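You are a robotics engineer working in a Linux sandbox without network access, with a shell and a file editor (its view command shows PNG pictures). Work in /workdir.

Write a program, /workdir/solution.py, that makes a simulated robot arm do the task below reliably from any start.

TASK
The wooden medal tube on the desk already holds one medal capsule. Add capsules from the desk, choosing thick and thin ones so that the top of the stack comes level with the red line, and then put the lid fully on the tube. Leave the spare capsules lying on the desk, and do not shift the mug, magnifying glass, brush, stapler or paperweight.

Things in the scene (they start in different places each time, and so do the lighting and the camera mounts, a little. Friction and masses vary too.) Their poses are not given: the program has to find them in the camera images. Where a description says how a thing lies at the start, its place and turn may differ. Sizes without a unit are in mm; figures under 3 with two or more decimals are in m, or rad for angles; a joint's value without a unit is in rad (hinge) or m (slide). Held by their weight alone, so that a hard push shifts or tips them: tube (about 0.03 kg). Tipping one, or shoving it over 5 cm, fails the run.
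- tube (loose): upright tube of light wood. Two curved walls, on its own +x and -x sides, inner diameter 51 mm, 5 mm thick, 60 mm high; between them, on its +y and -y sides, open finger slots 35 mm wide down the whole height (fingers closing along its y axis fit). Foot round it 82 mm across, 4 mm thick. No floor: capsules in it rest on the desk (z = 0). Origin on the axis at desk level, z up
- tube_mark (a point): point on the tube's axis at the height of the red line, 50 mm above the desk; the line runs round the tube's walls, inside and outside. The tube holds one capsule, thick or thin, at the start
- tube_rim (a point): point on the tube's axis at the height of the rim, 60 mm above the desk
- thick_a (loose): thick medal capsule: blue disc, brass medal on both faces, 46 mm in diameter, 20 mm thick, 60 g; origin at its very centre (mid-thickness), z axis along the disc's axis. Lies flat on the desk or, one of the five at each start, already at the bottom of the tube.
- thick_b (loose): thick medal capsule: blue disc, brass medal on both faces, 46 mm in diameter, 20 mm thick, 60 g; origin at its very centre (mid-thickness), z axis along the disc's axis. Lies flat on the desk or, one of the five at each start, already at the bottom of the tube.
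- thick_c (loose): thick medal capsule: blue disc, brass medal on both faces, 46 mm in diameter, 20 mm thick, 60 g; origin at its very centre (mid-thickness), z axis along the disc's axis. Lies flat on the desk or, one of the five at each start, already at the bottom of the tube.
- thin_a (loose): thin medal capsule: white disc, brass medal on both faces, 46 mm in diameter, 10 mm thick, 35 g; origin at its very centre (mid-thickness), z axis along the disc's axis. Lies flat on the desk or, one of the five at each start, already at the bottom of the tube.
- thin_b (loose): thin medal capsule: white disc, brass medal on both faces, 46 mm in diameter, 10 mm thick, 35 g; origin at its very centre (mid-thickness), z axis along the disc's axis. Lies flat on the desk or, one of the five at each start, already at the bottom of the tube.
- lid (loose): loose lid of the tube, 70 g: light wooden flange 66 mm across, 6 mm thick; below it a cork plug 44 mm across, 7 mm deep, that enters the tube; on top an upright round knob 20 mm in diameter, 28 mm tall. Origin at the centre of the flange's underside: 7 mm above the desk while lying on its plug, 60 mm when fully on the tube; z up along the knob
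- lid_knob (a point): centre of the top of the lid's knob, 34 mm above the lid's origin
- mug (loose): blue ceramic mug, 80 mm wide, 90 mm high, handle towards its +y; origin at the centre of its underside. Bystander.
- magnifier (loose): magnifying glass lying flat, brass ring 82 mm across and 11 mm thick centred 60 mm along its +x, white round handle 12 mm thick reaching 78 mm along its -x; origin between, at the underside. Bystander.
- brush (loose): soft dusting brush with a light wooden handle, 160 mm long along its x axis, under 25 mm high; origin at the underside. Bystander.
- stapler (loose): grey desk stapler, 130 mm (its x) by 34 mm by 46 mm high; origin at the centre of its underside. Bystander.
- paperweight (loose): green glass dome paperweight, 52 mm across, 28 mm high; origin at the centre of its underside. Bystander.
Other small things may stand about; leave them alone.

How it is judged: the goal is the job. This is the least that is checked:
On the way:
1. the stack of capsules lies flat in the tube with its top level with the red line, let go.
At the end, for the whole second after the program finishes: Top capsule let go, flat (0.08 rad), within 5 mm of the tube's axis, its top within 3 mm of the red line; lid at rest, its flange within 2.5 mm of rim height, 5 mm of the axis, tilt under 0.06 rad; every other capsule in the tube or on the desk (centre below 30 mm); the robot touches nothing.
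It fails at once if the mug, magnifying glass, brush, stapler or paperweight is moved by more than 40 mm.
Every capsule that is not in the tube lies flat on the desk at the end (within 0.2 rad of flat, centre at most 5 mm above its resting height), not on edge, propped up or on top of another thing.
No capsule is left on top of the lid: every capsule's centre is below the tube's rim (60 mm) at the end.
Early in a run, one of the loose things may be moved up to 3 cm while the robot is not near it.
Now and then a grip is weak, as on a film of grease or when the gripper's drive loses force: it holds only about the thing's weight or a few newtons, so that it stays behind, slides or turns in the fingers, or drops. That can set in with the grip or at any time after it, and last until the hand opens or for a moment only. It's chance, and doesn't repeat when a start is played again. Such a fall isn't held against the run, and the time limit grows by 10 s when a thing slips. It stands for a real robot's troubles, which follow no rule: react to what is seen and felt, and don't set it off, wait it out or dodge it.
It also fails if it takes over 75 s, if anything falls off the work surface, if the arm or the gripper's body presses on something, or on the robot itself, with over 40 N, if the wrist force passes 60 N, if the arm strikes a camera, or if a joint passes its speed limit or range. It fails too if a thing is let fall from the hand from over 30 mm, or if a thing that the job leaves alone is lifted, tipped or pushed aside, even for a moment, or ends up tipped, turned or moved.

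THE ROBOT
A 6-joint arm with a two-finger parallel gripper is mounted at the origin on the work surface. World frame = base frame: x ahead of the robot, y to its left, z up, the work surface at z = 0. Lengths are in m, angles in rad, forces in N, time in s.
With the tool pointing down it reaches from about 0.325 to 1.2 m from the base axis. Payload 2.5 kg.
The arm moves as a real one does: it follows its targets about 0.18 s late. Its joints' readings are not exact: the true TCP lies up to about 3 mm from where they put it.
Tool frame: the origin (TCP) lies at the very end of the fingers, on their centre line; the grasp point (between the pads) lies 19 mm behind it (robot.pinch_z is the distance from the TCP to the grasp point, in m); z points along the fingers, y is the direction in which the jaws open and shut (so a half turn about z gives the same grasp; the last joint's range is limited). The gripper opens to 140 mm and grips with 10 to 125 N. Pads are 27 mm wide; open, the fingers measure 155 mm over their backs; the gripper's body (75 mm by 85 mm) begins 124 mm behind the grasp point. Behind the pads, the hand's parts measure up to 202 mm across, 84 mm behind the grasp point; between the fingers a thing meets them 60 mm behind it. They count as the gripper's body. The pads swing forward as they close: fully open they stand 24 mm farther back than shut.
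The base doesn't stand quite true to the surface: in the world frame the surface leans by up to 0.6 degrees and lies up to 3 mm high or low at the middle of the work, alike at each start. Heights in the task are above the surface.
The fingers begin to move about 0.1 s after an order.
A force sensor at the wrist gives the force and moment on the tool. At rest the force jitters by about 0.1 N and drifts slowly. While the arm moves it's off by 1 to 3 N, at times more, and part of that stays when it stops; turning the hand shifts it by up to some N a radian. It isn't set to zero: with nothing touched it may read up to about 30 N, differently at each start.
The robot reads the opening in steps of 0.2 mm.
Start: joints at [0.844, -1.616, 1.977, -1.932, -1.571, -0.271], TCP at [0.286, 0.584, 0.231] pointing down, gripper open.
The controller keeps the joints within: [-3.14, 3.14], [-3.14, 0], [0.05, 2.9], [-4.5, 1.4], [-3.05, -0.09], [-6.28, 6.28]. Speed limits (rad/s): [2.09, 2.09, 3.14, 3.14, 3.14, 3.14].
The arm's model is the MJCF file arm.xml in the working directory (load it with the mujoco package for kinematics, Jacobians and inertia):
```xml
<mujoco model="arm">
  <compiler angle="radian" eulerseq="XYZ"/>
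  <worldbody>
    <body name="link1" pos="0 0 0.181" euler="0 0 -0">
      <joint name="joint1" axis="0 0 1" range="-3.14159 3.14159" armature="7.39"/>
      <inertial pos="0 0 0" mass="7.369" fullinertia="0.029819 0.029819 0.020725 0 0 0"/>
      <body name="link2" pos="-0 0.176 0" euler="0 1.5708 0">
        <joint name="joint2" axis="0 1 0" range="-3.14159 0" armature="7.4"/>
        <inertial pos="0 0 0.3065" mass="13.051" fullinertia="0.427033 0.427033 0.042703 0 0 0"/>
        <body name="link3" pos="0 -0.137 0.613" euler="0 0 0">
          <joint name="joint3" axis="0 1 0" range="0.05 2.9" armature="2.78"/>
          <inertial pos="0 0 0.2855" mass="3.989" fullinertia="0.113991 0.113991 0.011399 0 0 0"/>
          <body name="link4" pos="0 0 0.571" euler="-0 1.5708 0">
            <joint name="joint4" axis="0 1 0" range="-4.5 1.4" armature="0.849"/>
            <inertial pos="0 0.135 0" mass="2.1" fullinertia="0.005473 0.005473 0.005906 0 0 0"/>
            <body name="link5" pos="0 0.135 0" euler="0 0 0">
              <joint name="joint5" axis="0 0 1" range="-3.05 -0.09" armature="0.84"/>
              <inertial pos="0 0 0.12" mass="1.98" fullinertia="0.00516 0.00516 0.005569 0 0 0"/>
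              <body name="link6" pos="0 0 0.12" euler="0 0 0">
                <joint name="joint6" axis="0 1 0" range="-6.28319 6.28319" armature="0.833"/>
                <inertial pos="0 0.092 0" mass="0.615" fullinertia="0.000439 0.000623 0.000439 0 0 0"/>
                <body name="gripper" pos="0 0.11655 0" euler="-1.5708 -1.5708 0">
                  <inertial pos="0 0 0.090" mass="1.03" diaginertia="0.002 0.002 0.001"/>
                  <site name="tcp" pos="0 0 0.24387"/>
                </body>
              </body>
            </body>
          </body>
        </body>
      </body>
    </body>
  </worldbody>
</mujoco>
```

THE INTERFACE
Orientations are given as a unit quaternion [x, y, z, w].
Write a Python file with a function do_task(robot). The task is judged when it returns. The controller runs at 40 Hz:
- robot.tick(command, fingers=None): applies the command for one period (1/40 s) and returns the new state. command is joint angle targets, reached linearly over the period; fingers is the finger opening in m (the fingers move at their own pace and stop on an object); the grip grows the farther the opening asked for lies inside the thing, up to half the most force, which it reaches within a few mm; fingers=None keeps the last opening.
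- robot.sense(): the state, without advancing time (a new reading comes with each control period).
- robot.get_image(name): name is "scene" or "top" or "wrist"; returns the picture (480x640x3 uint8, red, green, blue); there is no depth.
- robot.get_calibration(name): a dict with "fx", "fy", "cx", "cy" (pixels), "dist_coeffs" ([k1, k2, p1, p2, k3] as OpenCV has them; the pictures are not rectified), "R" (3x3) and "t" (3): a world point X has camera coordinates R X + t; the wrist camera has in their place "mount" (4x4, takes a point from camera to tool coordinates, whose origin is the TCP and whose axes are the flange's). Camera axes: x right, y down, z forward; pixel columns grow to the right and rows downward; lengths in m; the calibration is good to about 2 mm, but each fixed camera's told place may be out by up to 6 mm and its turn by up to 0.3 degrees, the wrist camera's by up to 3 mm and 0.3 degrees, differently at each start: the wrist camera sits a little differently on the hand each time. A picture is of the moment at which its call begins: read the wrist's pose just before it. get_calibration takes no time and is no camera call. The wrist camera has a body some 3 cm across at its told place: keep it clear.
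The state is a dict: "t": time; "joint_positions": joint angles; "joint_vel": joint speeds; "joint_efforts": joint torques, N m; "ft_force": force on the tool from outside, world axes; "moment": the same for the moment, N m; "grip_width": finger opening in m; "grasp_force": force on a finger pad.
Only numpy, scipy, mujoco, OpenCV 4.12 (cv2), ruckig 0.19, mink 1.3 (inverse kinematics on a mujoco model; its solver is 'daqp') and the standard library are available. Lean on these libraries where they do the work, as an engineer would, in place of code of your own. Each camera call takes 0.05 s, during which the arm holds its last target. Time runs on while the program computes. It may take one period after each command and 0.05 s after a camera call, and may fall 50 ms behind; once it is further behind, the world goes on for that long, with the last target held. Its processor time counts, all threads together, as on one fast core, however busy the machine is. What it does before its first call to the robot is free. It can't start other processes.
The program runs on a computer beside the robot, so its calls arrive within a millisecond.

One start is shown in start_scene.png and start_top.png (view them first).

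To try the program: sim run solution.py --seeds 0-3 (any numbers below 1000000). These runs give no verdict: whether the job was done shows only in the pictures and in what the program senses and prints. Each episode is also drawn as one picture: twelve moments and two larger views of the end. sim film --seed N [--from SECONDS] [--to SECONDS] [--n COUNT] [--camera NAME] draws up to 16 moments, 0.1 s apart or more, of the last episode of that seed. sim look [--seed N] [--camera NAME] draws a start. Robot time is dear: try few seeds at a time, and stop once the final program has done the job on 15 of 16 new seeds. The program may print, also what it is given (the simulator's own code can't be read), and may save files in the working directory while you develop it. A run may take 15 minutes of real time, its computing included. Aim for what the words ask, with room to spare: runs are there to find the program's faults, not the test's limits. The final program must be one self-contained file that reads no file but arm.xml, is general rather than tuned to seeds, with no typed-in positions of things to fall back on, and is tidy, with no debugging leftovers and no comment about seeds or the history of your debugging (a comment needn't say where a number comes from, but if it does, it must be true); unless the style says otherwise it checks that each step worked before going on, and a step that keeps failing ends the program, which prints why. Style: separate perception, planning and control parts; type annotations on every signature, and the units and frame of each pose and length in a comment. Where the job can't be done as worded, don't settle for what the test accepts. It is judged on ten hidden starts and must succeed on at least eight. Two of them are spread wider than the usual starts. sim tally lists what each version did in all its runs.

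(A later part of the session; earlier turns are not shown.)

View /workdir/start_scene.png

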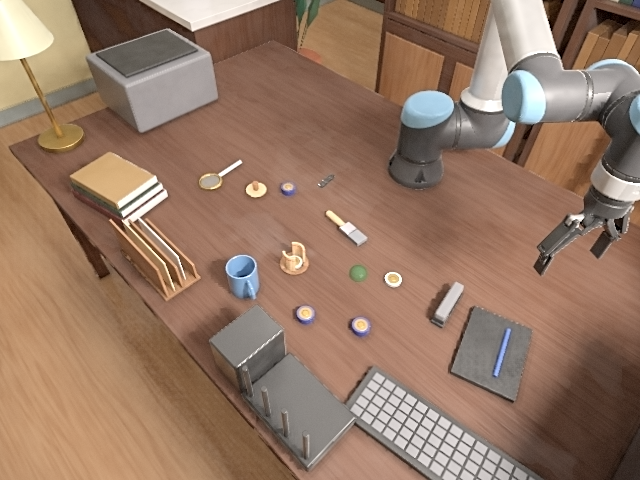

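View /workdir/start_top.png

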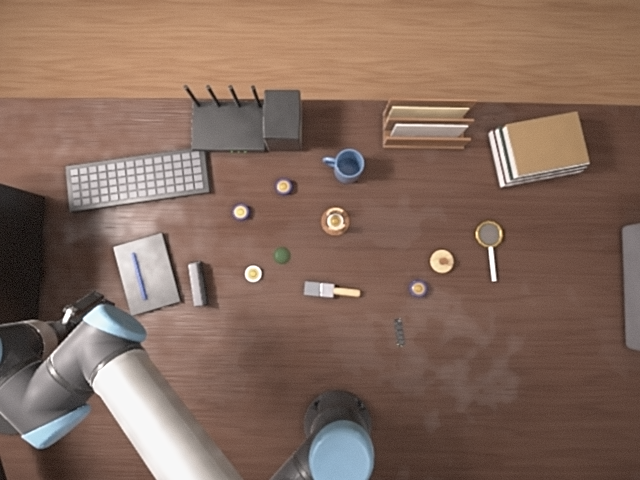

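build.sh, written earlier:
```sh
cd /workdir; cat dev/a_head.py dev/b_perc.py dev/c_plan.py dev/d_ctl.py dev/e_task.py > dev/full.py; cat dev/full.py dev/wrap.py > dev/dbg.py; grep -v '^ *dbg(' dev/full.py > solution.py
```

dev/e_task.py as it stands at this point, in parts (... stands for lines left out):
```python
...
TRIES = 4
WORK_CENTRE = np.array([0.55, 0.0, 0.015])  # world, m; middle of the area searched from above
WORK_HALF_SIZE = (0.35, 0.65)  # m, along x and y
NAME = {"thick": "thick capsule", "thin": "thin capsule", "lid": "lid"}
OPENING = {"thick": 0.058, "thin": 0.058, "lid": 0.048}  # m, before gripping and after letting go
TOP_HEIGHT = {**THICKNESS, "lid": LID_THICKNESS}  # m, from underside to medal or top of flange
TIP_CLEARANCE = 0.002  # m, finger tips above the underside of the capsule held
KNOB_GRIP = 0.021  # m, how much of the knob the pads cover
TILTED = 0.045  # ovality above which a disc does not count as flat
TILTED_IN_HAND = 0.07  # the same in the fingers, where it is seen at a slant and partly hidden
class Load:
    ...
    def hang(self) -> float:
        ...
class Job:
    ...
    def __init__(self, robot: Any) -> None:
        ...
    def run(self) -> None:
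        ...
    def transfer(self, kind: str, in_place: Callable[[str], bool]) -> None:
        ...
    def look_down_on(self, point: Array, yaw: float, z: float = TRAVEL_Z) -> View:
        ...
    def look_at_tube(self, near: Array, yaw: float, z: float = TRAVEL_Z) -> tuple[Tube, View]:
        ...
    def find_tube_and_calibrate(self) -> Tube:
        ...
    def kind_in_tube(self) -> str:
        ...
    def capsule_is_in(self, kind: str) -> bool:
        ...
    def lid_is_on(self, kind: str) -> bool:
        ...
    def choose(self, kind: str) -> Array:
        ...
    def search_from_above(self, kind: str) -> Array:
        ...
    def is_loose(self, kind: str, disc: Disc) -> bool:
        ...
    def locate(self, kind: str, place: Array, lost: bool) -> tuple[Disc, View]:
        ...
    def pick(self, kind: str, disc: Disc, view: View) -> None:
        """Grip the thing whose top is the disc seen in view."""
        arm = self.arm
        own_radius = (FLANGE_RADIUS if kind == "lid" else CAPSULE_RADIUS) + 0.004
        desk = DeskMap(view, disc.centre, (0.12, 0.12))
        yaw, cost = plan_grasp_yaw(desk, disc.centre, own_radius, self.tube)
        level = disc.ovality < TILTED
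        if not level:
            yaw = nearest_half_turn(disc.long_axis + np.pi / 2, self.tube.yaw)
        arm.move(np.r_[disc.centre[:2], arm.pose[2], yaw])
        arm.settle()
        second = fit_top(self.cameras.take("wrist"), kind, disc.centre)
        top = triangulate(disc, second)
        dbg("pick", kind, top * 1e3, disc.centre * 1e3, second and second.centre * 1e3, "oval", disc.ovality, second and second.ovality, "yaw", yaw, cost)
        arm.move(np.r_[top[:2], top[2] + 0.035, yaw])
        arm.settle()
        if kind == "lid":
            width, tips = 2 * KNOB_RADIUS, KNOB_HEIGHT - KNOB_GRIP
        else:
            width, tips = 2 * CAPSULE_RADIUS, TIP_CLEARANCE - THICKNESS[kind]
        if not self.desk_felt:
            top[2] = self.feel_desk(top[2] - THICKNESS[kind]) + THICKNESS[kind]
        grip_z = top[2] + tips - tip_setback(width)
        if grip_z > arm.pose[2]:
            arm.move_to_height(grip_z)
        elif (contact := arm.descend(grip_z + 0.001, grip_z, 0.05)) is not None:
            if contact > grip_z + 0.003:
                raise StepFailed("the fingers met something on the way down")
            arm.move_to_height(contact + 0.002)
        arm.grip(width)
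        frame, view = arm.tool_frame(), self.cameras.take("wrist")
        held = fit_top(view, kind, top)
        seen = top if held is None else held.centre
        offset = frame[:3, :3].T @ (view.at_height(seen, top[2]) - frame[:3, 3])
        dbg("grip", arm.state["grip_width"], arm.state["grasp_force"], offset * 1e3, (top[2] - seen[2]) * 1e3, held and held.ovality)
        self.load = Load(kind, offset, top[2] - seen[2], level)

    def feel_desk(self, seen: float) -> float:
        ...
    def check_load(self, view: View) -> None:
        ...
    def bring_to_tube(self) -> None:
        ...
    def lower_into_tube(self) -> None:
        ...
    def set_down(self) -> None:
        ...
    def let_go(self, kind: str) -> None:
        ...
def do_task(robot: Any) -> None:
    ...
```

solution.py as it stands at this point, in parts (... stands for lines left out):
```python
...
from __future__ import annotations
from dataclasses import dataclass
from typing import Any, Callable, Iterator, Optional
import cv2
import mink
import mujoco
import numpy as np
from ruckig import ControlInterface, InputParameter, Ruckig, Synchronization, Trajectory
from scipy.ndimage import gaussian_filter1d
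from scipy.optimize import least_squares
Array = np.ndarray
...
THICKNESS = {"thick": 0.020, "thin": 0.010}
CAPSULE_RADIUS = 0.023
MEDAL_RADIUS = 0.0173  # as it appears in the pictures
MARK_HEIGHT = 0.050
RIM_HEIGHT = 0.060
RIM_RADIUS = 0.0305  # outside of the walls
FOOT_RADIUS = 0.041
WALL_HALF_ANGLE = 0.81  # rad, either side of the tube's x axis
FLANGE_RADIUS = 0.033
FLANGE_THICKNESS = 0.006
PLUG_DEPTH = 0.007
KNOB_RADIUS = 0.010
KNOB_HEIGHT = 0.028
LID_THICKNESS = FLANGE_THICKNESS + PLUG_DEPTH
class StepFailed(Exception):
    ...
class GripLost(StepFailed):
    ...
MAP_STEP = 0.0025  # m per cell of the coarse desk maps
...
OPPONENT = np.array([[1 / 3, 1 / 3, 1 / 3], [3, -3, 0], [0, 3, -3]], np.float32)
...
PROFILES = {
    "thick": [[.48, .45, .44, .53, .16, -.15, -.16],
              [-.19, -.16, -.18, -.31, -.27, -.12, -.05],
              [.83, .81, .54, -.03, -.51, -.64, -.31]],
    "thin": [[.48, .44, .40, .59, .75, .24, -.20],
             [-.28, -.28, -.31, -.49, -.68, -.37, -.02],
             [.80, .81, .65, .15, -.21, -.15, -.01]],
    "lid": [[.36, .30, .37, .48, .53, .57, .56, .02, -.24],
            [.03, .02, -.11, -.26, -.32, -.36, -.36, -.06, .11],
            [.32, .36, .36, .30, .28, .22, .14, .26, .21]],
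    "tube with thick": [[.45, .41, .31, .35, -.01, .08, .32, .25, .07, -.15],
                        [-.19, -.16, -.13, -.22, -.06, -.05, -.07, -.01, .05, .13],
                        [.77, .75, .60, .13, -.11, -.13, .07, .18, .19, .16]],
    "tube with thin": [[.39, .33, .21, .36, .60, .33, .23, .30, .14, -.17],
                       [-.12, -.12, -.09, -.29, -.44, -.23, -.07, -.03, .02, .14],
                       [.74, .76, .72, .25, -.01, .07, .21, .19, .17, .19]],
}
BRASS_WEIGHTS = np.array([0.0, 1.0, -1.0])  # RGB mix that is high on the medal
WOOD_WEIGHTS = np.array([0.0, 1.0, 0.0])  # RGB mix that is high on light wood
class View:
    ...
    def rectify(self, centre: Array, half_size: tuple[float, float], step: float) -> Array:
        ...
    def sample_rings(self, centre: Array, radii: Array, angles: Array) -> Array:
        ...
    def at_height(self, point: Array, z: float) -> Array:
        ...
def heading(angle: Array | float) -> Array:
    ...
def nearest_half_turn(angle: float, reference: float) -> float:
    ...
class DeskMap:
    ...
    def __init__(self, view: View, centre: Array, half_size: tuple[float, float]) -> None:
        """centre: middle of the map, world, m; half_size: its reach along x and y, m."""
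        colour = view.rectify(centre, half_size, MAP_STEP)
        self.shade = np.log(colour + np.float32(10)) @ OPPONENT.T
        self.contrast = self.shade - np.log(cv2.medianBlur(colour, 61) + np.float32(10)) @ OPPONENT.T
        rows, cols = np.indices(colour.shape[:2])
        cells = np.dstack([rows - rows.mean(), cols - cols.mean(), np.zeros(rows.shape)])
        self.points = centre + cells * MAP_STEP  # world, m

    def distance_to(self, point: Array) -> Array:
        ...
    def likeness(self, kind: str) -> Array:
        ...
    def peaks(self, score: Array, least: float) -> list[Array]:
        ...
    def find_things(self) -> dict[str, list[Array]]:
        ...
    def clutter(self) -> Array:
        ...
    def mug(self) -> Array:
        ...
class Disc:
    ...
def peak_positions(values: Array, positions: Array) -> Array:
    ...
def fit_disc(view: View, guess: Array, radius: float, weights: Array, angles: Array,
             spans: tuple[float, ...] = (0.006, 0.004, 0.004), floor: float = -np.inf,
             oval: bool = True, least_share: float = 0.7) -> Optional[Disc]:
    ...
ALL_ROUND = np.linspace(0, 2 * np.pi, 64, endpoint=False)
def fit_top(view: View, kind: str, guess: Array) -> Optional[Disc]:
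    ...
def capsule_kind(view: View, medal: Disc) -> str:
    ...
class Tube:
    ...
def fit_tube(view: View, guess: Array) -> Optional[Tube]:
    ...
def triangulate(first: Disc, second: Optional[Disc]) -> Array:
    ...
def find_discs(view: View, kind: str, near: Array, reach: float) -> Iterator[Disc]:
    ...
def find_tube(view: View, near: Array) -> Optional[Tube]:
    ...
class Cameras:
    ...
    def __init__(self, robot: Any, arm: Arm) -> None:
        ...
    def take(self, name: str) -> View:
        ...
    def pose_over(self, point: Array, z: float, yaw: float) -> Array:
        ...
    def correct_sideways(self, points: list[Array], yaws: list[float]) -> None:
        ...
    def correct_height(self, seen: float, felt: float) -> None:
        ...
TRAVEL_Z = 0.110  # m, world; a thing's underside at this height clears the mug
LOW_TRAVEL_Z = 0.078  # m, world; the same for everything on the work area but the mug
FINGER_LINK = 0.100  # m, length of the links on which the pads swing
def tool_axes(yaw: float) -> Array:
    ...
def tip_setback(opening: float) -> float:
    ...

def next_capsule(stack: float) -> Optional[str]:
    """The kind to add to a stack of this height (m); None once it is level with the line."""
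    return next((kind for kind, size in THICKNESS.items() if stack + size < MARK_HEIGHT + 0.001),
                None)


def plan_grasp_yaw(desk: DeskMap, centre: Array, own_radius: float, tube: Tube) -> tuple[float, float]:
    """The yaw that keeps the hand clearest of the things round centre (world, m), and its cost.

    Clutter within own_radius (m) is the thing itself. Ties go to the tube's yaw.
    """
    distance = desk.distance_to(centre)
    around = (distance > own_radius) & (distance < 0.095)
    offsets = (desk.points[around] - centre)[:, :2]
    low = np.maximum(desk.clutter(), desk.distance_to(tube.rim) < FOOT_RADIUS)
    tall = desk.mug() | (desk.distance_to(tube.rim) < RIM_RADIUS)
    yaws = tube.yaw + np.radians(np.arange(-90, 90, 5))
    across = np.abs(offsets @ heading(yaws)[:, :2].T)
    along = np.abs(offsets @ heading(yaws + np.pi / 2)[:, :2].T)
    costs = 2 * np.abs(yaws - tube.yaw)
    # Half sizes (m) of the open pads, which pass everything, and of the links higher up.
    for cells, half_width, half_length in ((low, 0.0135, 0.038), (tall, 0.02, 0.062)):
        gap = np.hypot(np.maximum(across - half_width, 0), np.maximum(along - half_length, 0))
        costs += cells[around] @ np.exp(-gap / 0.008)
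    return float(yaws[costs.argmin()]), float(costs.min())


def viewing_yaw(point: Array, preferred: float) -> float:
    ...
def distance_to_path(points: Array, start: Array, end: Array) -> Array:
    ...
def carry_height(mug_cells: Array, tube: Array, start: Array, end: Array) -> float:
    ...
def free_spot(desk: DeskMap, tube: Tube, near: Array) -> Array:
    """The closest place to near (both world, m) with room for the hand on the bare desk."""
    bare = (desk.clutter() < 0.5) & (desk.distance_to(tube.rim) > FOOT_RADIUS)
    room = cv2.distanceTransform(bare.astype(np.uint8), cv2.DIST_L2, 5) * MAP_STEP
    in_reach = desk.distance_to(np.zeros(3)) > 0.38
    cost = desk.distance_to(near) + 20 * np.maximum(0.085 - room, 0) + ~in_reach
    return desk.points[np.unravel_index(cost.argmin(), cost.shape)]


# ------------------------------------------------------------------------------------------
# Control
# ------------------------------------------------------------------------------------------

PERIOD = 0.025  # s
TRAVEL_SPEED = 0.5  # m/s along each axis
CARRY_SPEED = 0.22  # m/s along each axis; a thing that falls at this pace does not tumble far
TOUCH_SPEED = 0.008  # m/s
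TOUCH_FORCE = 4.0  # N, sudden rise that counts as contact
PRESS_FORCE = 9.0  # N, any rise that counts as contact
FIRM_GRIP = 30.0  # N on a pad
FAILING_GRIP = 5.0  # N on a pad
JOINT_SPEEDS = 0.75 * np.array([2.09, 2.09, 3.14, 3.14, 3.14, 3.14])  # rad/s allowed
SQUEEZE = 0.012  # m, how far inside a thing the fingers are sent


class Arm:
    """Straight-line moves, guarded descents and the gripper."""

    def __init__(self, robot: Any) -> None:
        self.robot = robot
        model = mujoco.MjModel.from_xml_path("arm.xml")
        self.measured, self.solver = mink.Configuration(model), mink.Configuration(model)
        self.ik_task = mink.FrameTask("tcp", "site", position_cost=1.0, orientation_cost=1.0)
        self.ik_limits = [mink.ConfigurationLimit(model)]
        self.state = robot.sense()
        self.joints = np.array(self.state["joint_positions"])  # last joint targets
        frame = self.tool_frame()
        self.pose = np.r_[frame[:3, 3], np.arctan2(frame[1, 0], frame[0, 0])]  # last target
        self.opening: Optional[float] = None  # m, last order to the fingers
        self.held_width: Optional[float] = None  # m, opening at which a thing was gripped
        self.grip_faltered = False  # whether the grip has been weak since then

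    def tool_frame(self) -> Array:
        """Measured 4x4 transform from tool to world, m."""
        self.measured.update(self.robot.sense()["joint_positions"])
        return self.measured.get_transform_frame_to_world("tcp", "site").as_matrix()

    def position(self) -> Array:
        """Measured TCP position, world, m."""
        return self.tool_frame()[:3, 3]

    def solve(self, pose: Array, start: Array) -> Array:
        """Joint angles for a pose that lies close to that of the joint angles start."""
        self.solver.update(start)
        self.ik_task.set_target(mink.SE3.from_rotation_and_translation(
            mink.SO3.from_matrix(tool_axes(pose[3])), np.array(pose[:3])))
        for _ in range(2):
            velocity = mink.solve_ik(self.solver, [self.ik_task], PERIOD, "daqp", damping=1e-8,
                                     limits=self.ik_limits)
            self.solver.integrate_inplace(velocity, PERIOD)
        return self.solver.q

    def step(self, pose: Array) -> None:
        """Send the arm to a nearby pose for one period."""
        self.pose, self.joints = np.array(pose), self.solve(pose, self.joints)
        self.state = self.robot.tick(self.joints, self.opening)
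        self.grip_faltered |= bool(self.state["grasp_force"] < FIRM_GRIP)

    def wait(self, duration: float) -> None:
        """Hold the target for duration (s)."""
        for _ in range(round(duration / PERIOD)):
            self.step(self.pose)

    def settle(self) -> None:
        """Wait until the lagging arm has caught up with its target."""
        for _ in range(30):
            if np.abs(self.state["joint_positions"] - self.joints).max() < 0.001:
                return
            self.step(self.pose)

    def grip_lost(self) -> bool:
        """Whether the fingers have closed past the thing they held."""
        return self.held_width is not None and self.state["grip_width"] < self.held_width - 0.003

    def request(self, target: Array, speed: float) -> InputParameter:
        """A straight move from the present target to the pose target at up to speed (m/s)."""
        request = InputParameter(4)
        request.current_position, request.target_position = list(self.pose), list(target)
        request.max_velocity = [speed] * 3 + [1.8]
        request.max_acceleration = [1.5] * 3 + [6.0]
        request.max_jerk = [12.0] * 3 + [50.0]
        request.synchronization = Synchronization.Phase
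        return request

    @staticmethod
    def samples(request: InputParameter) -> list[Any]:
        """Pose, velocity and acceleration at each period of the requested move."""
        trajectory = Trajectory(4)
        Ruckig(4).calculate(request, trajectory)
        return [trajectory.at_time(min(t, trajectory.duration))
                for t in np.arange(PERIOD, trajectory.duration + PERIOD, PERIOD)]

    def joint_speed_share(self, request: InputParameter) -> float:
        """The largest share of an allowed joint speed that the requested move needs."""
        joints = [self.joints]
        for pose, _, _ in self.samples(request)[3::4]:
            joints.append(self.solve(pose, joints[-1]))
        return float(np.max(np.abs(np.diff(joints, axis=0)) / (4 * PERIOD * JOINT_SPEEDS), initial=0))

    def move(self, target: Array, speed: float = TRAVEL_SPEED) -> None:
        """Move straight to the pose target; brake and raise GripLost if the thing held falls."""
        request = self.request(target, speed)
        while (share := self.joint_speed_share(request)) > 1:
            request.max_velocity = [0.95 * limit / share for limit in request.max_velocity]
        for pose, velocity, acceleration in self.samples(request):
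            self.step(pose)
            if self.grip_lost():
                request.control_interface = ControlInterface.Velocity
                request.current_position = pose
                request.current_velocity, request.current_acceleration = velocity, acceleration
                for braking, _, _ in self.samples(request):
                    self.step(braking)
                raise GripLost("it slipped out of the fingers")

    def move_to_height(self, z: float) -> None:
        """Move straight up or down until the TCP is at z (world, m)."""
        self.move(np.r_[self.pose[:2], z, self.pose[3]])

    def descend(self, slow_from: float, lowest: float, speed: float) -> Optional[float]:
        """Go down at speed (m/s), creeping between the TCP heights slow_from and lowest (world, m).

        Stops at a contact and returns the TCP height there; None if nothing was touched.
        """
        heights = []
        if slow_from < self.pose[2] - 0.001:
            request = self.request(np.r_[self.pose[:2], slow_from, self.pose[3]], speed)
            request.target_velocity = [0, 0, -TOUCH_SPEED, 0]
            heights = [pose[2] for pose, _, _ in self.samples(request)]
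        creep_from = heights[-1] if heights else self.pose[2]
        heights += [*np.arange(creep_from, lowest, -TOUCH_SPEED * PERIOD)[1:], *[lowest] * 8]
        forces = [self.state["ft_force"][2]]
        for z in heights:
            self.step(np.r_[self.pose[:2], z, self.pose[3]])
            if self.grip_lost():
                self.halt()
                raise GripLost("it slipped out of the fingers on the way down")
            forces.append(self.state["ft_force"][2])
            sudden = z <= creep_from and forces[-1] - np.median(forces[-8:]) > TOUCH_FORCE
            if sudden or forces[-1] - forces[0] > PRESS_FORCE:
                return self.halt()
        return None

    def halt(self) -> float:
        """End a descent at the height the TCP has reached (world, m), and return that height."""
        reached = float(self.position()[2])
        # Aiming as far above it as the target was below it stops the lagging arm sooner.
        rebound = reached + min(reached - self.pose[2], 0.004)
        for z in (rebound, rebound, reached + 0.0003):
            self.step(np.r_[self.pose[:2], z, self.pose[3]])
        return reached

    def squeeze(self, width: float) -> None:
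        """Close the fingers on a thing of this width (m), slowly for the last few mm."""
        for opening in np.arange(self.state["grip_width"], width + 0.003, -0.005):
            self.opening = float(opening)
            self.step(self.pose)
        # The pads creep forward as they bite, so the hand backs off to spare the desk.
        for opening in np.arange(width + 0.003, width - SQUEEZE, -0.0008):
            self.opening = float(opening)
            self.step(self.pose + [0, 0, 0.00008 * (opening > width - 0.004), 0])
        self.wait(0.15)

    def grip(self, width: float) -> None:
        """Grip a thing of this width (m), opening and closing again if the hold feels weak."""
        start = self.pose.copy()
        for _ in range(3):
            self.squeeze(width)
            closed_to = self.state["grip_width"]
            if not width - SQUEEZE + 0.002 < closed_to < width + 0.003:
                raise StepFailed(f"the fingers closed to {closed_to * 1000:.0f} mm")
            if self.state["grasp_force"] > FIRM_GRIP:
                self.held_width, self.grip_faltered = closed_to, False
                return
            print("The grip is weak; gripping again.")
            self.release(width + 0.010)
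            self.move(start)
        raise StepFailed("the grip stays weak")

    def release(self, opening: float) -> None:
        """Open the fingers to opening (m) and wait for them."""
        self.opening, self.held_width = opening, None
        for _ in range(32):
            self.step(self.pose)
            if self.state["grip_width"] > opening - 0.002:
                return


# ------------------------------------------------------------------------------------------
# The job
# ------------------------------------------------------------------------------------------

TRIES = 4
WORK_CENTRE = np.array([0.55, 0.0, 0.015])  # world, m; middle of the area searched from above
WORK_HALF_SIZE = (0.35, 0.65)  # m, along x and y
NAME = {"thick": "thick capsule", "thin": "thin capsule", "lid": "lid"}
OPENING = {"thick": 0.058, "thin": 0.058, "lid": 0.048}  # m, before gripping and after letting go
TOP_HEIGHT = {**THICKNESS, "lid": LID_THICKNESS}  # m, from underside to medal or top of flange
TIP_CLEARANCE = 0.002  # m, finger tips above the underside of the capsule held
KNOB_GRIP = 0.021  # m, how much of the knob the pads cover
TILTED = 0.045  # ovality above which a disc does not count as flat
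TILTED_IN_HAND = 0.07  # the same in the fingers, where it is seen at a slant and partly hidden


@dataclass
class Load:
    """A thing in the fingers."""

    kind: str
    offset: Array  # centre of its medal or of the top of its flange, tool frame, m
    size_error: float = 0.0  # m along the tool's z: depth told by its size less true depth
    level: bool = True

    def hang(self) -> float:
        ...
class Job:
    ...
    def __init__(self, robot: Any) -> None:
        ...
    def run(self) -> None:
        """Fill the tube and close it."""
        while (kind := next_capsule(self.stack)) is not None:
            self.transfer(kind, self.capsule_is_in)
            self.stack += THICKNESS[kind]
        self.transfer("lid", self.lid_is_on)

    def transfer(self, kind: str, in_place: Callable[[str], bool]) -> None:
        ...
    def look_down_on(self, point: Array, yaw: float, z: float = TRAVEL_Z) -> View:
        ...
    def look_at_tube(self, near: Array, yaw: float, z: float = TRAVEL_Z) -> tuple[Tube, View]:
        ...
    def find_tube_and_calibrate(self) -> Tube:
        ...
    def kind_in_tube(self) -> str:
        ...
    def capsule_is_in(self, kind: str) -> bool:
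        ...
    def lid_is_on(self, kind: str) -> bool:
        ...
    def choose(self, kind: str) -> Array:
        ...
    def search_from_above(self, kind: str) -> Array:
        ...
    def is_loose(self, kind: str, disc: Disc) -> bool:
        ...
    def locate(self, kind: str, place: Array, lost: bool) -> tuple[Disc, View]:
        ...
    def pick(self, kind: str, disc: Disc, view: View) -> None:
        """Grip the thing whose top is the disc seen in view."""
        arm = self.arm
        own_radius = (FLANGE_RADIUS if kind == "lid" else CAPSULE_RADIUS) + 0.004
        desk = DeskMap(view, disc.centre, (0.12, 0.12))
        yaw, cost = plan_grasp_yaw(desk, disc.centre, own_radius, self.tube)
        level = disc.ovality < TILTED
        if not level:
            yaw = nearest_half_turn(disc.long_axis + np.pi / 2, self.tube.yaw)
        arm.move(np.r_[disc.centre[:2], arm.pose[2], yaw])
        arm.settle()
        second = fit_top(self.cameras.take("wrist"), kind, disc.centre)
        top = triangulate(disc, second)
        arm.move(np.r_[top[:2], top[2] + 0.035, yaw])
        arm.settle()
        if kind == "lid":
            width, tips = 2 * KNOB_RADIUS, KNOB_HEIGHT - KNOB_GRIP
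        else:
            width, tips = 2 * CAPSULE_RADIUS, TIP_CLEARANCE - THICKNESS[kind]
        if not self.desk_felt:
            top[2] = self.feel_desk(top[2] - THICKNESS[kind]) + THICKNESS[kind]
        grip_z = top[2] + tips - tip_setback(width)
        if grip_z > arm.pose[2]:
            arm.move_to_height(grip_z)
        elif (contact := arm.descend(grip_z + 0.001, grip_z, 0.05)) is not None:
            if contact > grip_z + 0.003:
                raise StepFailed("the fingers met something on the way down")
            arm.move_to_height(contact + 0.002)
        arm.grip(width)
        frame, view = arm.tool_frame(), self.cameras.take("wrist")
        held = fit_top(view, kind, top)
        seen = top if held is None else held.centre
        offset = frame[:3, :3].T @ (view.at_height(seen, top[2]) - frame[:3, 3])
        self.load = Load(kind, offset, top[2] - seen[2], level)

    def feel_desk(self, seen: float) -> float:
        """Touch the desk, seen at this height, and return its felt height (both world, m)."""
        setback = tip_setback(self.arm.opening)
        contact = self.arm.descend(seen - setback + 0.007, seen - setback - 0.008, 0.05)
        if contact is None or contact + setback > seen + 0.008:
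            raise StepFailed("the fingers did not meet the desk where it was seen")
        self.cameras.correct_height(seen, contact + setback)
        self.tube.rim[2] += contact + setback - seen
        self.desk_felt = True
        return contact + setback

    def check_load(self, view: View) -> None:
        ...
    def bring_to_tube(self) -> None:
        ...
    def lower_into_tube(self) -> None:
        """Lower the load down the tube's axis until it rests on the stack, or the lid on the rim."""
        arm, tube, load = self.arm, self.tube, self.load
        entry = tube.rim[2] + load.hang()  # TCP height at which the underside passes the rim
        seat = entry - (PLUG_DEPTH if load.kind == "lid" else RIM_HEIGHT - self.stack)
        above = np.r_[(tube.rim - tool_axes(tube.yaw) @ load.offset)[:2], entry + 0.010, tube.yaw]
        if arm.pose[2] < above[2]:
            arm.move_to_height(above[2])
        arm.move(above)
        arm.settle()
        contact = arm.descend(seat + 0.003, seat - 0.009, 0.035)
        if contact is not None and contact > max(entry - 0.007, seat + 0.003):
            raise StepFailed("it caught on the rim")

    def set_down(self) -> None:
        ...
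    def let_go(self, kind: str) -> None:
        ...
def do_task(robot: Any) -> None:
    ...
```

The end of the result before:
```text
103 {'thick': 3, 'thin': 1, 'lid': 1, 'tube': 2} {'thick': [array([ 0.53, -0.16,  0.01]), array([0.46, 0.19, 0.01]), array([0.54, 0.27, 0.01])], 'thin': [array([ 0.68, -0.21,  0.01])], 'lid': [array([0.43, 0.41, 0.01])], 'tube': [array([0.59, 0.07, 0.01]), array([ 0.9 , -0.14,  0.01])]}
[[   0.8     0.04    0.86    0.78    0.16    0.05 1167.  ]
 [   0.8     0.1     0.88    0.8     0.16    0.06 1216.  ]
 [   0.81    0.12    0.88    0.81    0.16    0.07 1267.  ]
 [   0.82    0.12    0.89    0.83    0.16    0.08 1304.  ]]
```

```bash
cd /workdir; python - <<'E'
exec(open('dev/ed.py').read())
rep('e_task','''            self.stack += THICKNESS[kind]
''','''            self.stack += THICKNESS[kind]
            print(f"Added a {NAME[kind]}; the stack is {self.stack * 1000:.0f} mm high.")
''')
rep('e_task','yaw, cost = plan_grasp_yaw','yaw, _ = plan_grasp_yaw')
rep('e_task','"yaw", yaw, cost)','"yaw", yaw, _)')
rep('c_plan','def plan_grasp_yaw(desk: DeskMap, centre: Array, own_radius: float, tube: Tube) -> tuple[float, float]:','''def plan_grasp_yaw(desk: DeskMap, centre: Array, own_radius: float,
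                   tube: Tube) -> tuple[float, float]:''')
rep('b_perc','''        self.contrast = self.shade - np.log(cv2.medianBlur(colour, 61) + np.float32(10)) @ OPPONENT.T
''','''        desk_shade = np.log(cv2.medianBlur(colour, 61) + np.float32(10)) @ OPPONENT.T
        self.contrast = self.shade - desk_shade
''')
rep('d_ctl','''        return float(np.max(np.abs(np.diff(joints, axis=0)) / (4 * PERIOD * JOINT_SPEEDS), initial=0))
''','''        speeds = np.abs(np.diff(joints, axis=0)) / (4 * PERIOD)
        return float(np.max(speeds / JOINT_SPEEDS, initial=0))
''')
rep('d_ctl','"""Move straight to the pose target; brake and raise GripLost if the thing held falls."""','"""Move straight to the pose target at up to speed (m/s); brake if the thing held falls."""')
rep('e_task','''Lower the load down the tube's axis until it rests on the stack, or the lid on the rim.''','''Lower the load along the tube's axis until it rests on the stack or on the rim.''')
rep('e_task','''    level: bool = True
''','''    level: bool = True  # whether it lay flat when it was gripped
''')
rep('e_task','''        """Touch the desk, seen at this height, and return its felt height (both world, m)."""''','''        """Touch the desk to correct the camera; takes its seen, returns its felt height (world, m)."""'''.replace('Touch the desk to correct the camera; takes its seen, returns its felt height (world, m).','Touch the desk, seen at this height, and return where it was felt (both world, m).'))
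rep('e_task','''            width, tips = 2 * KNOB_RADIUS, KNOB_HEIGHT - KNOB_GRIP
''','''            width, tips = 2 * KNOB_RADIUS, KNOB_HEIGHT - KNOB_GRIP  # m; tips' height above top
''')
E
sh dev/build.sh; awk 'length>100{print FILENAME": "FNR}' solution.py; wc -l solution.py; sed -n '520,900p' solution.py
```

```text
946 solution.py
    def grip_lost(self) -> bool:
        """Whether the fingers have closed past the thing they held."""
        return self.held_width is not None and self.state["grip_width"] < self.held_width - 0.003

    def request(self, target: Array, speed: float) -> InputParameter:
        """A straight move from the present target to the pose target at up to speed (m/s)."""
        request = InputParameter(4)
        request.current_position, request.target_position = list(self.pose), list(target)
        request.max_velocity = [speed] * 3 + [1.8]
        request.max_acceleration = [1.5] * 3 + [6.0]
        request.max_jerk = [12.0] * 3 + [50.0]
        request.synchronization = Synchronization.Phase
        return request

    @staticmethod
    def samples(request: InputParameter) -> list[Any]:
        """Pose, velocity and acceleration at each period of the requested move."""
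        trajectory = Trajectory(4)
        Ruckig(4).calculate(request, trajectory)
        return [trajectory.at_time(min(t, trajectory.duration))
                for t in np.arange(PERIOD, trajectory.duration + PERIOD, PERIOD)]

    def joint_speed_share(self, request: InputParameter) -> float:
        """The largest share of an allowed joint speed that the requested move needs."""
        joints = [self.joints]
        for pose, _, _ in self.samples(request)[3::4]:
            joints.append(self.solve(pose, joints[-1]))
        speeds = np.abs(np.diff(joints, axis=0)) / (4 * PERIOD)
        return float(np.max(speeds / JOINT_SPEEDS, initial=0))

    def move(self, target: Array, speed: float = TRAVEL_SPEED) -> None:
        """Move straight to the pose target at up to speed (m/s); brake if the thing held falls."""
        request = self.request(target, speed)
        while (share := self.joint_speed_share(request)) > 1:
            request.max_velocity = [0.95 * limit / share for limit in request.max_velocity]
        for pose, velocity, acceleration in self.samples(request):
            self.step(pose)
            if self.grip_lost():
                request.control_interface = ControlInterface.Velocity
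                request.current_position = pose
                request.current_velocity, request.current_acceleration = velocity, acceleration
                for braking, _, _ in self.samples(request):
                    self.step(braking)
                raise GripLost("it slipped out of the fingers")

    def move_to_height(self, z: float) -> None:
        """Move straight up or down until the TCP is at z (world, m)."""
        self.move(np.r_[self.pose[:2], z, self.pose[3]])

    def descend(self, slow_from: float, lowest: float, speed: float) -> Optional[float]:
        """Go down at speed (m/s), creeping between the TCP heights slow_from and lowest (world, m).

        Stops at a contact and returns the TCP height there; None if nothing was touched.
        """
        heights = []
        if slow_from < self.pose[2] - 0.001:
            request = self.request(np.r_[self.pose[:2], slow_from, self.pose[3]], speed)
            request.target_velocity = [0, 0, -TOUCH_SPEED, 0]
            heights = [pose[2] for pose, _, _ in self.samples(request)]
        creep_from = heights[-1] if heights else self.pose[2]
        heights += [*np.arange(creep_from, lowest, -TOUCH_SPEED * PERIOD)[1:], *[lowest] * 8]
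        forces = [self.state["ft_force"][2]]
        for z in heights:
            self.step(np.r_[self.pose[:2], z, self.pose[3]])
            if self.grip_lost():
                self.halt()
                raise GripLost("it slipped out of the fingers on the way down")
            forces.append(self.state["ft_force"][2])
            sudden = z <= creep_from and forces[-1] - np.median(forces[-8:]) > TOUCH_FORCE
            if sudden or forces[-1] - forces[0] > PRESS_FORCE:
                return self.halt()
        return None

    def halt(self) -> float:
        """End a descent at the height the TCP has reached (world, m), and return that height."""
        reached = float(self.position()[2])
        # Aiming as far above it as the target was below it stops the lagging arm sooner.
        rebound = reached + min(reached - self.pose[2], 0.004)
        for z in (rebound, rebound, reached + 0.0003):
            self.step(np.r_[self.pose[:2], z, self.pose[3]])
        return reached

    def squeeze(self, width: float) -> None:
        """Close the fingers on a thing of this width (m), slowly for the last few mm."""
        for opening in np.arange(self.state["grip_width"], width + 0.003, -0.005):
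            self.opening = float(opening)
            self.step(self.pose)
        # The pads creep forward as they bite, so the hand backs off to spare the desk.
        for opening in np.arange(width + 0.003, width - SQUEEZE, -0.0008):
            self.opening = float(opening)
            self.step(self.pose + [0, 0, 0.00008 * (opening > width - 0.004), 0])
        self.wait(0.15)

    def grip(self, width: float) -> None:
        """Grip a thing of this width (m), opening and closing again if the hold feels weak."""
        start = self.pose.copy()
        for _ in range(3):
            self.squeeze(width)
            closed_to = self.state["grip_width"]
            if not width - SQUEEZE + 0.002 < closed_to < width + 0.003:
                raise StepFailed(f"the fingers closed to {closed_to * 1000:.0f} mm")
            if self.state["grasp_force"] > FIRM_GRIP:
                self.held_width, self.grip_faltered = closed_to, False
                return
            print("The grip is weak; gripping again.")
            self.release(width + 0.010)
            self.move(start)
        raise StepFailed("the grip stays weak")

    def release(self, opening: float) -> None:
        """Open the fingers to opening (m) and wait for them."""
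        self.opening, self.held_width = opening, None
        for _ in range(32):
            self.step(self.pose)
            if self.state["grip_width"] > opening - 0.002:
                return


# ------------------------------------------------------------------------------------------
# The job
# ------------------------------------------------------------------------------------------

TRIES = 4
WORK_CENTRE = np.array([0.55, 0.0, 0.015])  # world, m; middle of the area searched from above
WORK_HALF_SIZE = (0.35, 0.65)  # m, along x and y
NAME = {"thick": "thick capsule", "thin": "thin capsule", "lid": "lid"}
OPENING = {"thick": 0.058, "thin": 0.058, "lid": 0.048}  # m, before gripping and after letting go
TOP_HEIGHT = {**THICKNESS, "lid": LID_THICKNESS}  # m, from underside to medal or top of flange
TIP_CLEARANCE = 0.002  # m, finger tips above the underside of the capsule held
KNOB_GRIP = 0.021  # m, how much of the knob the pads cover
TILTED = 0.045  # ovality above which a disc does not count as flat
TILTED_IN_HAND = 0.07  # the same in the fingers, where it is seen at a slant and partly hidden


@dataclass
class Load:
    """A thing in the fingers."""

    kind: str
    offset: Array  # centre of its medal or of the top of its flange, tool frame, m
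    size_error: float = 0.0  # m along the tool's z: depth told by its size less true depth
    level: bool = True  # whether it lay flat when it was gripped

    def hang(self) -> float:
        """How far (m) its underside is below the TCP."""
        return float(self.offset[2]) + TOP_HEIGHT[self.kind]


class Job:
    """The sequence of steps, each checked before the next."""

    def __init__(self, robot: Any) -> None:
        self.arm = Arm(robot)
        self.cameras = Cameras(robot, self.arm)
        self.parking = self.arm.pose.copy()  # pose that leaves the top camera's view free
        self.survey = DeskMap(self.cameras.take("top"), WORK_CENTRE, WORK_HALF_SIZE)
        self.spares = self.survey.find_things()  # places of the things not yet taken, world, m
        self.mug_cells = self.survey.points[self.survey.mug()]  # world, m
        self.desk_felt = False  # whether the wrist camera's heights were corrected by touch
        self.load: Optional[Load] = None
        self.arm.opening = OPENING["thick"]
        self.tube = self.find_tube_and_calibrate()
        self.stack = THICKNESS[self.kind_in_tube()]  # m, height of the capsules in the tube

    def run(self) -> None:
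        """Fill the tube and close it."""
        while (kind := next_capsule(self.stack)) is not None:
            self.transfer(kind, self.capsule_is_in)
            self.stack += THICKNESS[kind]
            print(f"Added a {NAME[kind]}; the stack is {self.stack * 1000:.0f} mm high.")
        self.transfer("lid", self.lid_is_on)

    def transfer(self, kind: str, in_place: Callable[[str], bool]) -> None:
        """Bring a thing of this kind to the tube, finding it anew whenever a step fails."""
        place, lost = self.choose(kind), False
        for _ in range(TRIES):
            disc, view = self.locate(kind, place, lost)
            try:
                self.pick(kind, disc, view)
                self.bring_to_tube()
                self.lower_into_tube()
            except StepFailed as failure:
                print(f"The {NAME[kind]}: {failure}.")
                self.set_down()
            self.let_go(kind)
            place, lost = self.arm.position(), True
            if np.linalg.norm((place - self.tube.rim)[:2]) < 0.06 and in_place(kind):
                return
        raise StepFailed(f"the {NAME[kind]} is not in place after {TRIES} tries")

    # Looking

    def look_down_on(self, point: Array, yaw: float, z: float = TRAVEL_Z) -> View:
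        """A wrist picture from right above point (world, m), with the TCP at z (world, m)."""
        speed = TRAVEL_SPEED if self.load is None else CARRY_SPEED
        self.arm.move(self.cameras.pose_over(point, z, yaw), speed)
        self.arm.settle()
        return self.cameras.take("wrist")

    def look_at_tube(self, near: Array, yaw: float, z: float = TRAVEL_Z) -> tuple[Tube, View]:
        """Measure the tube near (world, m) from above its axis, where only its rim shows."""
        for _ in range(TRIES):
            view = self.look_down_on(near, yaw, z)
            tube = find_tube(view, near)
            if tube is None:
                break
            if np.linalg.norm((tube.rim - view.eye)[:2]) < 0.018:
                return Tube(tube.rim, nearest_half_turn(tube.yaw, yaw)), view
            near = np.r_[tube.rim[:2], near[2]]
        raise StepFailed("the tube is not to be seen")

    def find_tube_and_calibrate(self) -> Tube:
        """Find the tube and, by seeing it at two yaws, the wrist camera's true place."""
        for place in self.spares["tube"] * 2:
            try:
                first, _ = self.look_at_tube(np.r_[place[:2], RIM_HEIGHT], np.pi / 2)
                yaw = min(nearest_half_turn(first.yaw, 0.0), 0.0)
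                second, _ = self.look_at_tube(first.rim, yaw)
            except StepFailed:
                continue
            if np.linalg.norm((first.rim - second.rim)[:2]) < 0.012:
                self.cameras.correct_sideways([first.rim, second.rim], [np.pi / 2, yaw])
                return self.look_at_tube(second.rim, yaw)[0]
        raise StepFailed("the tube was not found")

    def kind_in_tube(self) -> str:
        """The kind of capsule that lies at the bottom of the tube."""
        view = self.cameras.take("wrist")
        medal = fit_top(view, "thick", self.tube.rim - [0, 0, RIM_HEIGHT - 0.015])
        if medal is None:
            raise StepFailed("no capsule is to be seen in the tube")
        return capsule_kind(view, medal)

    def capsule_is_in(self, kind: str) -> bool:
        """Whether a capsule of this kind now lies flat on top of the stack."""
        slanted = self.cameras.take("wrist")
        try:
            self.tube, view = self.look_at_tube(self.tube.rim, self.tube.yaw)
        except StepFailed:
            return False
        expected = self.tube.rim + [0, 0, self.stack + THICKNESS[kind] - RIM_HEIGHT]
        medal = fit_top(view, kind, expected)
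        if medal is None or medal.ovality > TILTED:
            return False
        second = fit_top(slanted, kind, np.r_[medal.centre[:2], expected[2]])
        top = triangulate(medal, second)
        return capsule_kind(view, medal) == kind and abs(top[2] - expected[2]) < 0.009

    def lid_is_on(self, kind: str) -> bool:
        """Whether the lid sits level at the rim, so near the axis that its plug must be inside."""
        view = self.look_down_on(self.tube.rim, self.tube.yaw, self.arm.pose[2])
        expected = self.tube.rim + [0, 0, FLANGE_THICKNESS]
        flange = fit_top(view, kind, expected)
        if flange is None or flange.ovality > TILTED:
            return False
        error = flange.centre - expected
        return np.linalg.norm(error[:2]) < 0.0034 and abs(error[2]) < 0.008

    def choose(self, kind: str) -> Array:
        """Take from the spares the place (world, m) of the handiest thing of this kind."""
        places = self.spares[kind]
        if not places:
            return self.search_from_above(kind)
        costs = [plan_grasp_yaw(self.survey, place, 0.030, self.tube)[1]
                 + 20 * np.linalg.norm(place - self.tube.rim) for place in places]
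        return places.pop(0 if kind == "lid" else int(np.argmin(costs)))

    def search_from_above(self, kind: str) -> Array:
        """Clear the top camera's view; the place (world, m) of such a thing that is no spare."""
        here = self.arm.position()
        self.arm.move(self.parking)
        self.arm.settle()
        self.survey = DeskMap(self.cameras.take("top"), WORK_CENTRE, WORK_HALF_SIZE)
        found = self.survey.find_things()[kind]
        for spare in self.spares[kind]:
            found = sorted(found, key=lambda p: np.linalg.norm(p - spare))[1:]
        if not found:
            raise StepFailed(f"the {NAME[kind]} is neither in place nor lying flat on the desk")
        return min(found, key=lambda p: np.linalg.norm(p - here))

    def is_loose(self, kind: str, disc: Disc) -> bool:
        """Whether a disc is neither one of the spares nor part of the stack."""
        in_stack = (kind != "lid" and np.linalg.norm((disc.centre - self.tube.rim)[:2]) < 0.010
                    and disc.centre[2] < self.tube.rim[2])
        return not in_stack and all(np.linalg.norm((disc.centre - spare)[:2]) > 0.025
                                    for spare in self.spares[kind])

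    def locate(self, kind: str, place: Array, lost: bool) -> tuple[Disc, View]:
        """See a thing expected near place (world, m) from right above.

        A lost thing must be found again; for one not yet handled, a spare will do.
        """
        self.arm.opening = OPENING[kind]
        for _ in range(TRIES):
            near = np.r_[place[:2], TOP_HEIGHT[kind]]
            view = self.look_down_on(near, viewing_yaw(near, self.tube.yaw))
            discs = find_discs(view, kind, near, 0.09 if lost else 0.055)
            disc = next((disc for disc in discs if self.is_loose(kind, disc)), None)
            if disc is None:
                place = self.search_from_above(kind) if lost else self.choose(kind)
            elif np.linalg.norm((disc.centre - view.eye)[:2]) < 0.03:
                return disc, view
            else:
                place = disc.centre
        raise StepFailed(f"the {NAME[kind]} is not to be seen from close by")

    # Handling

    def pick(self, kind: str, disc: Disc, view: View) -> None:
        """Grip the thing whose top is the disc seen in view."""
        arm = self.arm
        own_radius = (FLANGE_RADIUS if kind == "lid" else CAPSULE_RADIUS) + 0.004
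        desk = DeskMap(view, disc.centre, (0.12, 0.12))
        yaw, _ = plan_grasp_yaw(desk, disc.centre, own_radius, self.tube)
        level = disc.ovality < TILTED
        if not level:
            yaw = nearest_half_turn(disc.long_axis + np.pi / 2, self.tube.yaw)
        arm.move(np.r_[disc.centre[:2], arm.pose[2], yaw])
        arm.settle()
        second = fit_top(self.cameras.take("wrist"), kind, disc.centre)
        top = triangulate(disc, second)
        arm.move(np.r_[top[:2], top[2] + 0.035, yaw])
        arm.settle()
        if kind == "lid":
            width, tips = 2 * KNOB_RADIUS, KNOB_HEIGHT - KNOB_GRIP  # m; tips' height above top
        else:
            width, tips = 2 * CAPSULE_RADIUS, TIP_CLEARANCE - THICKNESS[kind]
        if not self.desk_felt:
            top[2] = self.feel_desk(top[2] - THICKNESS[kind]) + THICKNESS[kind]
        grip_z = top[2] + tips - tip_setback(width)
        if grip_z > arm.pose[2]:
            arm.move_to_height(grip_z)
        elif (contact := arm.descend(grip_z + 0.001, grip_z, 0.05)) is not None:
            if contact > grip_z + 0.003:
                raise StepFailed("the fingers met something on the way down")
            arm.move_to_height(contact + 0.002)
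        arm.grip(width)
        frame, view = arm.tool_frame(), self.cameras.take("wrist")
        held = fit_top(view, kind, top)
        seen = top if held is None else held.centre
        offset = frame[:3, :3].T @ (view.at_height(seen, top[2]) - frame[:3, 3])
        self.load = Load(kind, offset, top[2] - seen[2], level)

    def feel_desk(self, seen: float) -> float:
        """Touch the desk, seen at this height, and return where it was felt (both world, m)."""
        setback = tip_setback(self.arm.opening)
        contact = self.arm.descend(seen - setback + 0.007, seen - setback - 0.008, 0.05)
        if contact is None or contact + setback > seen + 0.008:
            raise StepFailed("the fingers did not meet the desk where it was seen")
        self.cameras.correct_height(seen, contact + setback)
        self.tube.rim[2] += contact + setback - seen
        self.desk_felt = True
        return contact + setback

    def check_load(self, view: View) -> None:
        """Update where the load sits in the fingers from a picture taken at the present pose."""
        load, frame = self.load, self.arm.tool_frame()
        axes, tcp = frame[:3, :3], frame[:3, 3]
        guess = tcp + axes @ load.offset
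        disc = fit_top(view, load.kind, guess) or fit_top(view, load.kind, guess - [0, 0, 0.012])
        if disc is None or disc.ovality > TILTED_IN_HAND:
            if self.arm.grip_faltered:
                raise StepFailed("it no longer sits level in the fingers")
            return  # Its outline is unclear, but the grip has been firm throughout.
        if self.arm.state["grasp_force"] < FAILING_GRIP:
            raise StepFailed("the grip has become too weak to take it over the tube")
        # Take the point on the sight line that best fits both its last place and its size.
        eye, sight = axes.T @ (view.eye - tcp), axes.T @ (disc.centre - view.eye)
        likely = np.r_[load.offset[:2], (eye + sight)[2] - load.size_error]
        weights = 1 / np.array([0.001, 0.0005, 0.003]) ** 2
        offset = eye + sight * (weights * sight @ (likely - eye)) / (weights * sight @ sight)
        load.offset = offset

    def bring_to_tube(self) -> None:
        """Carry the load to beside the tube and measure both in one picture."""
        if not self.load.level:
            raise StepFailed("it lay tilted and must be laid flat first")
        beside = self.cameras.pose_over(self.tube.rim, 0.0, self.tube.yaw)
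        z = carry_height(self.mug_cells, self.tube.rim, self.arm.pose, beside) + self.load.hang()
        self.arm.move_to_height(z)
        self.tube, view = self.look_at_tube(self.tube.rim, self.tube.yaw, z)
```

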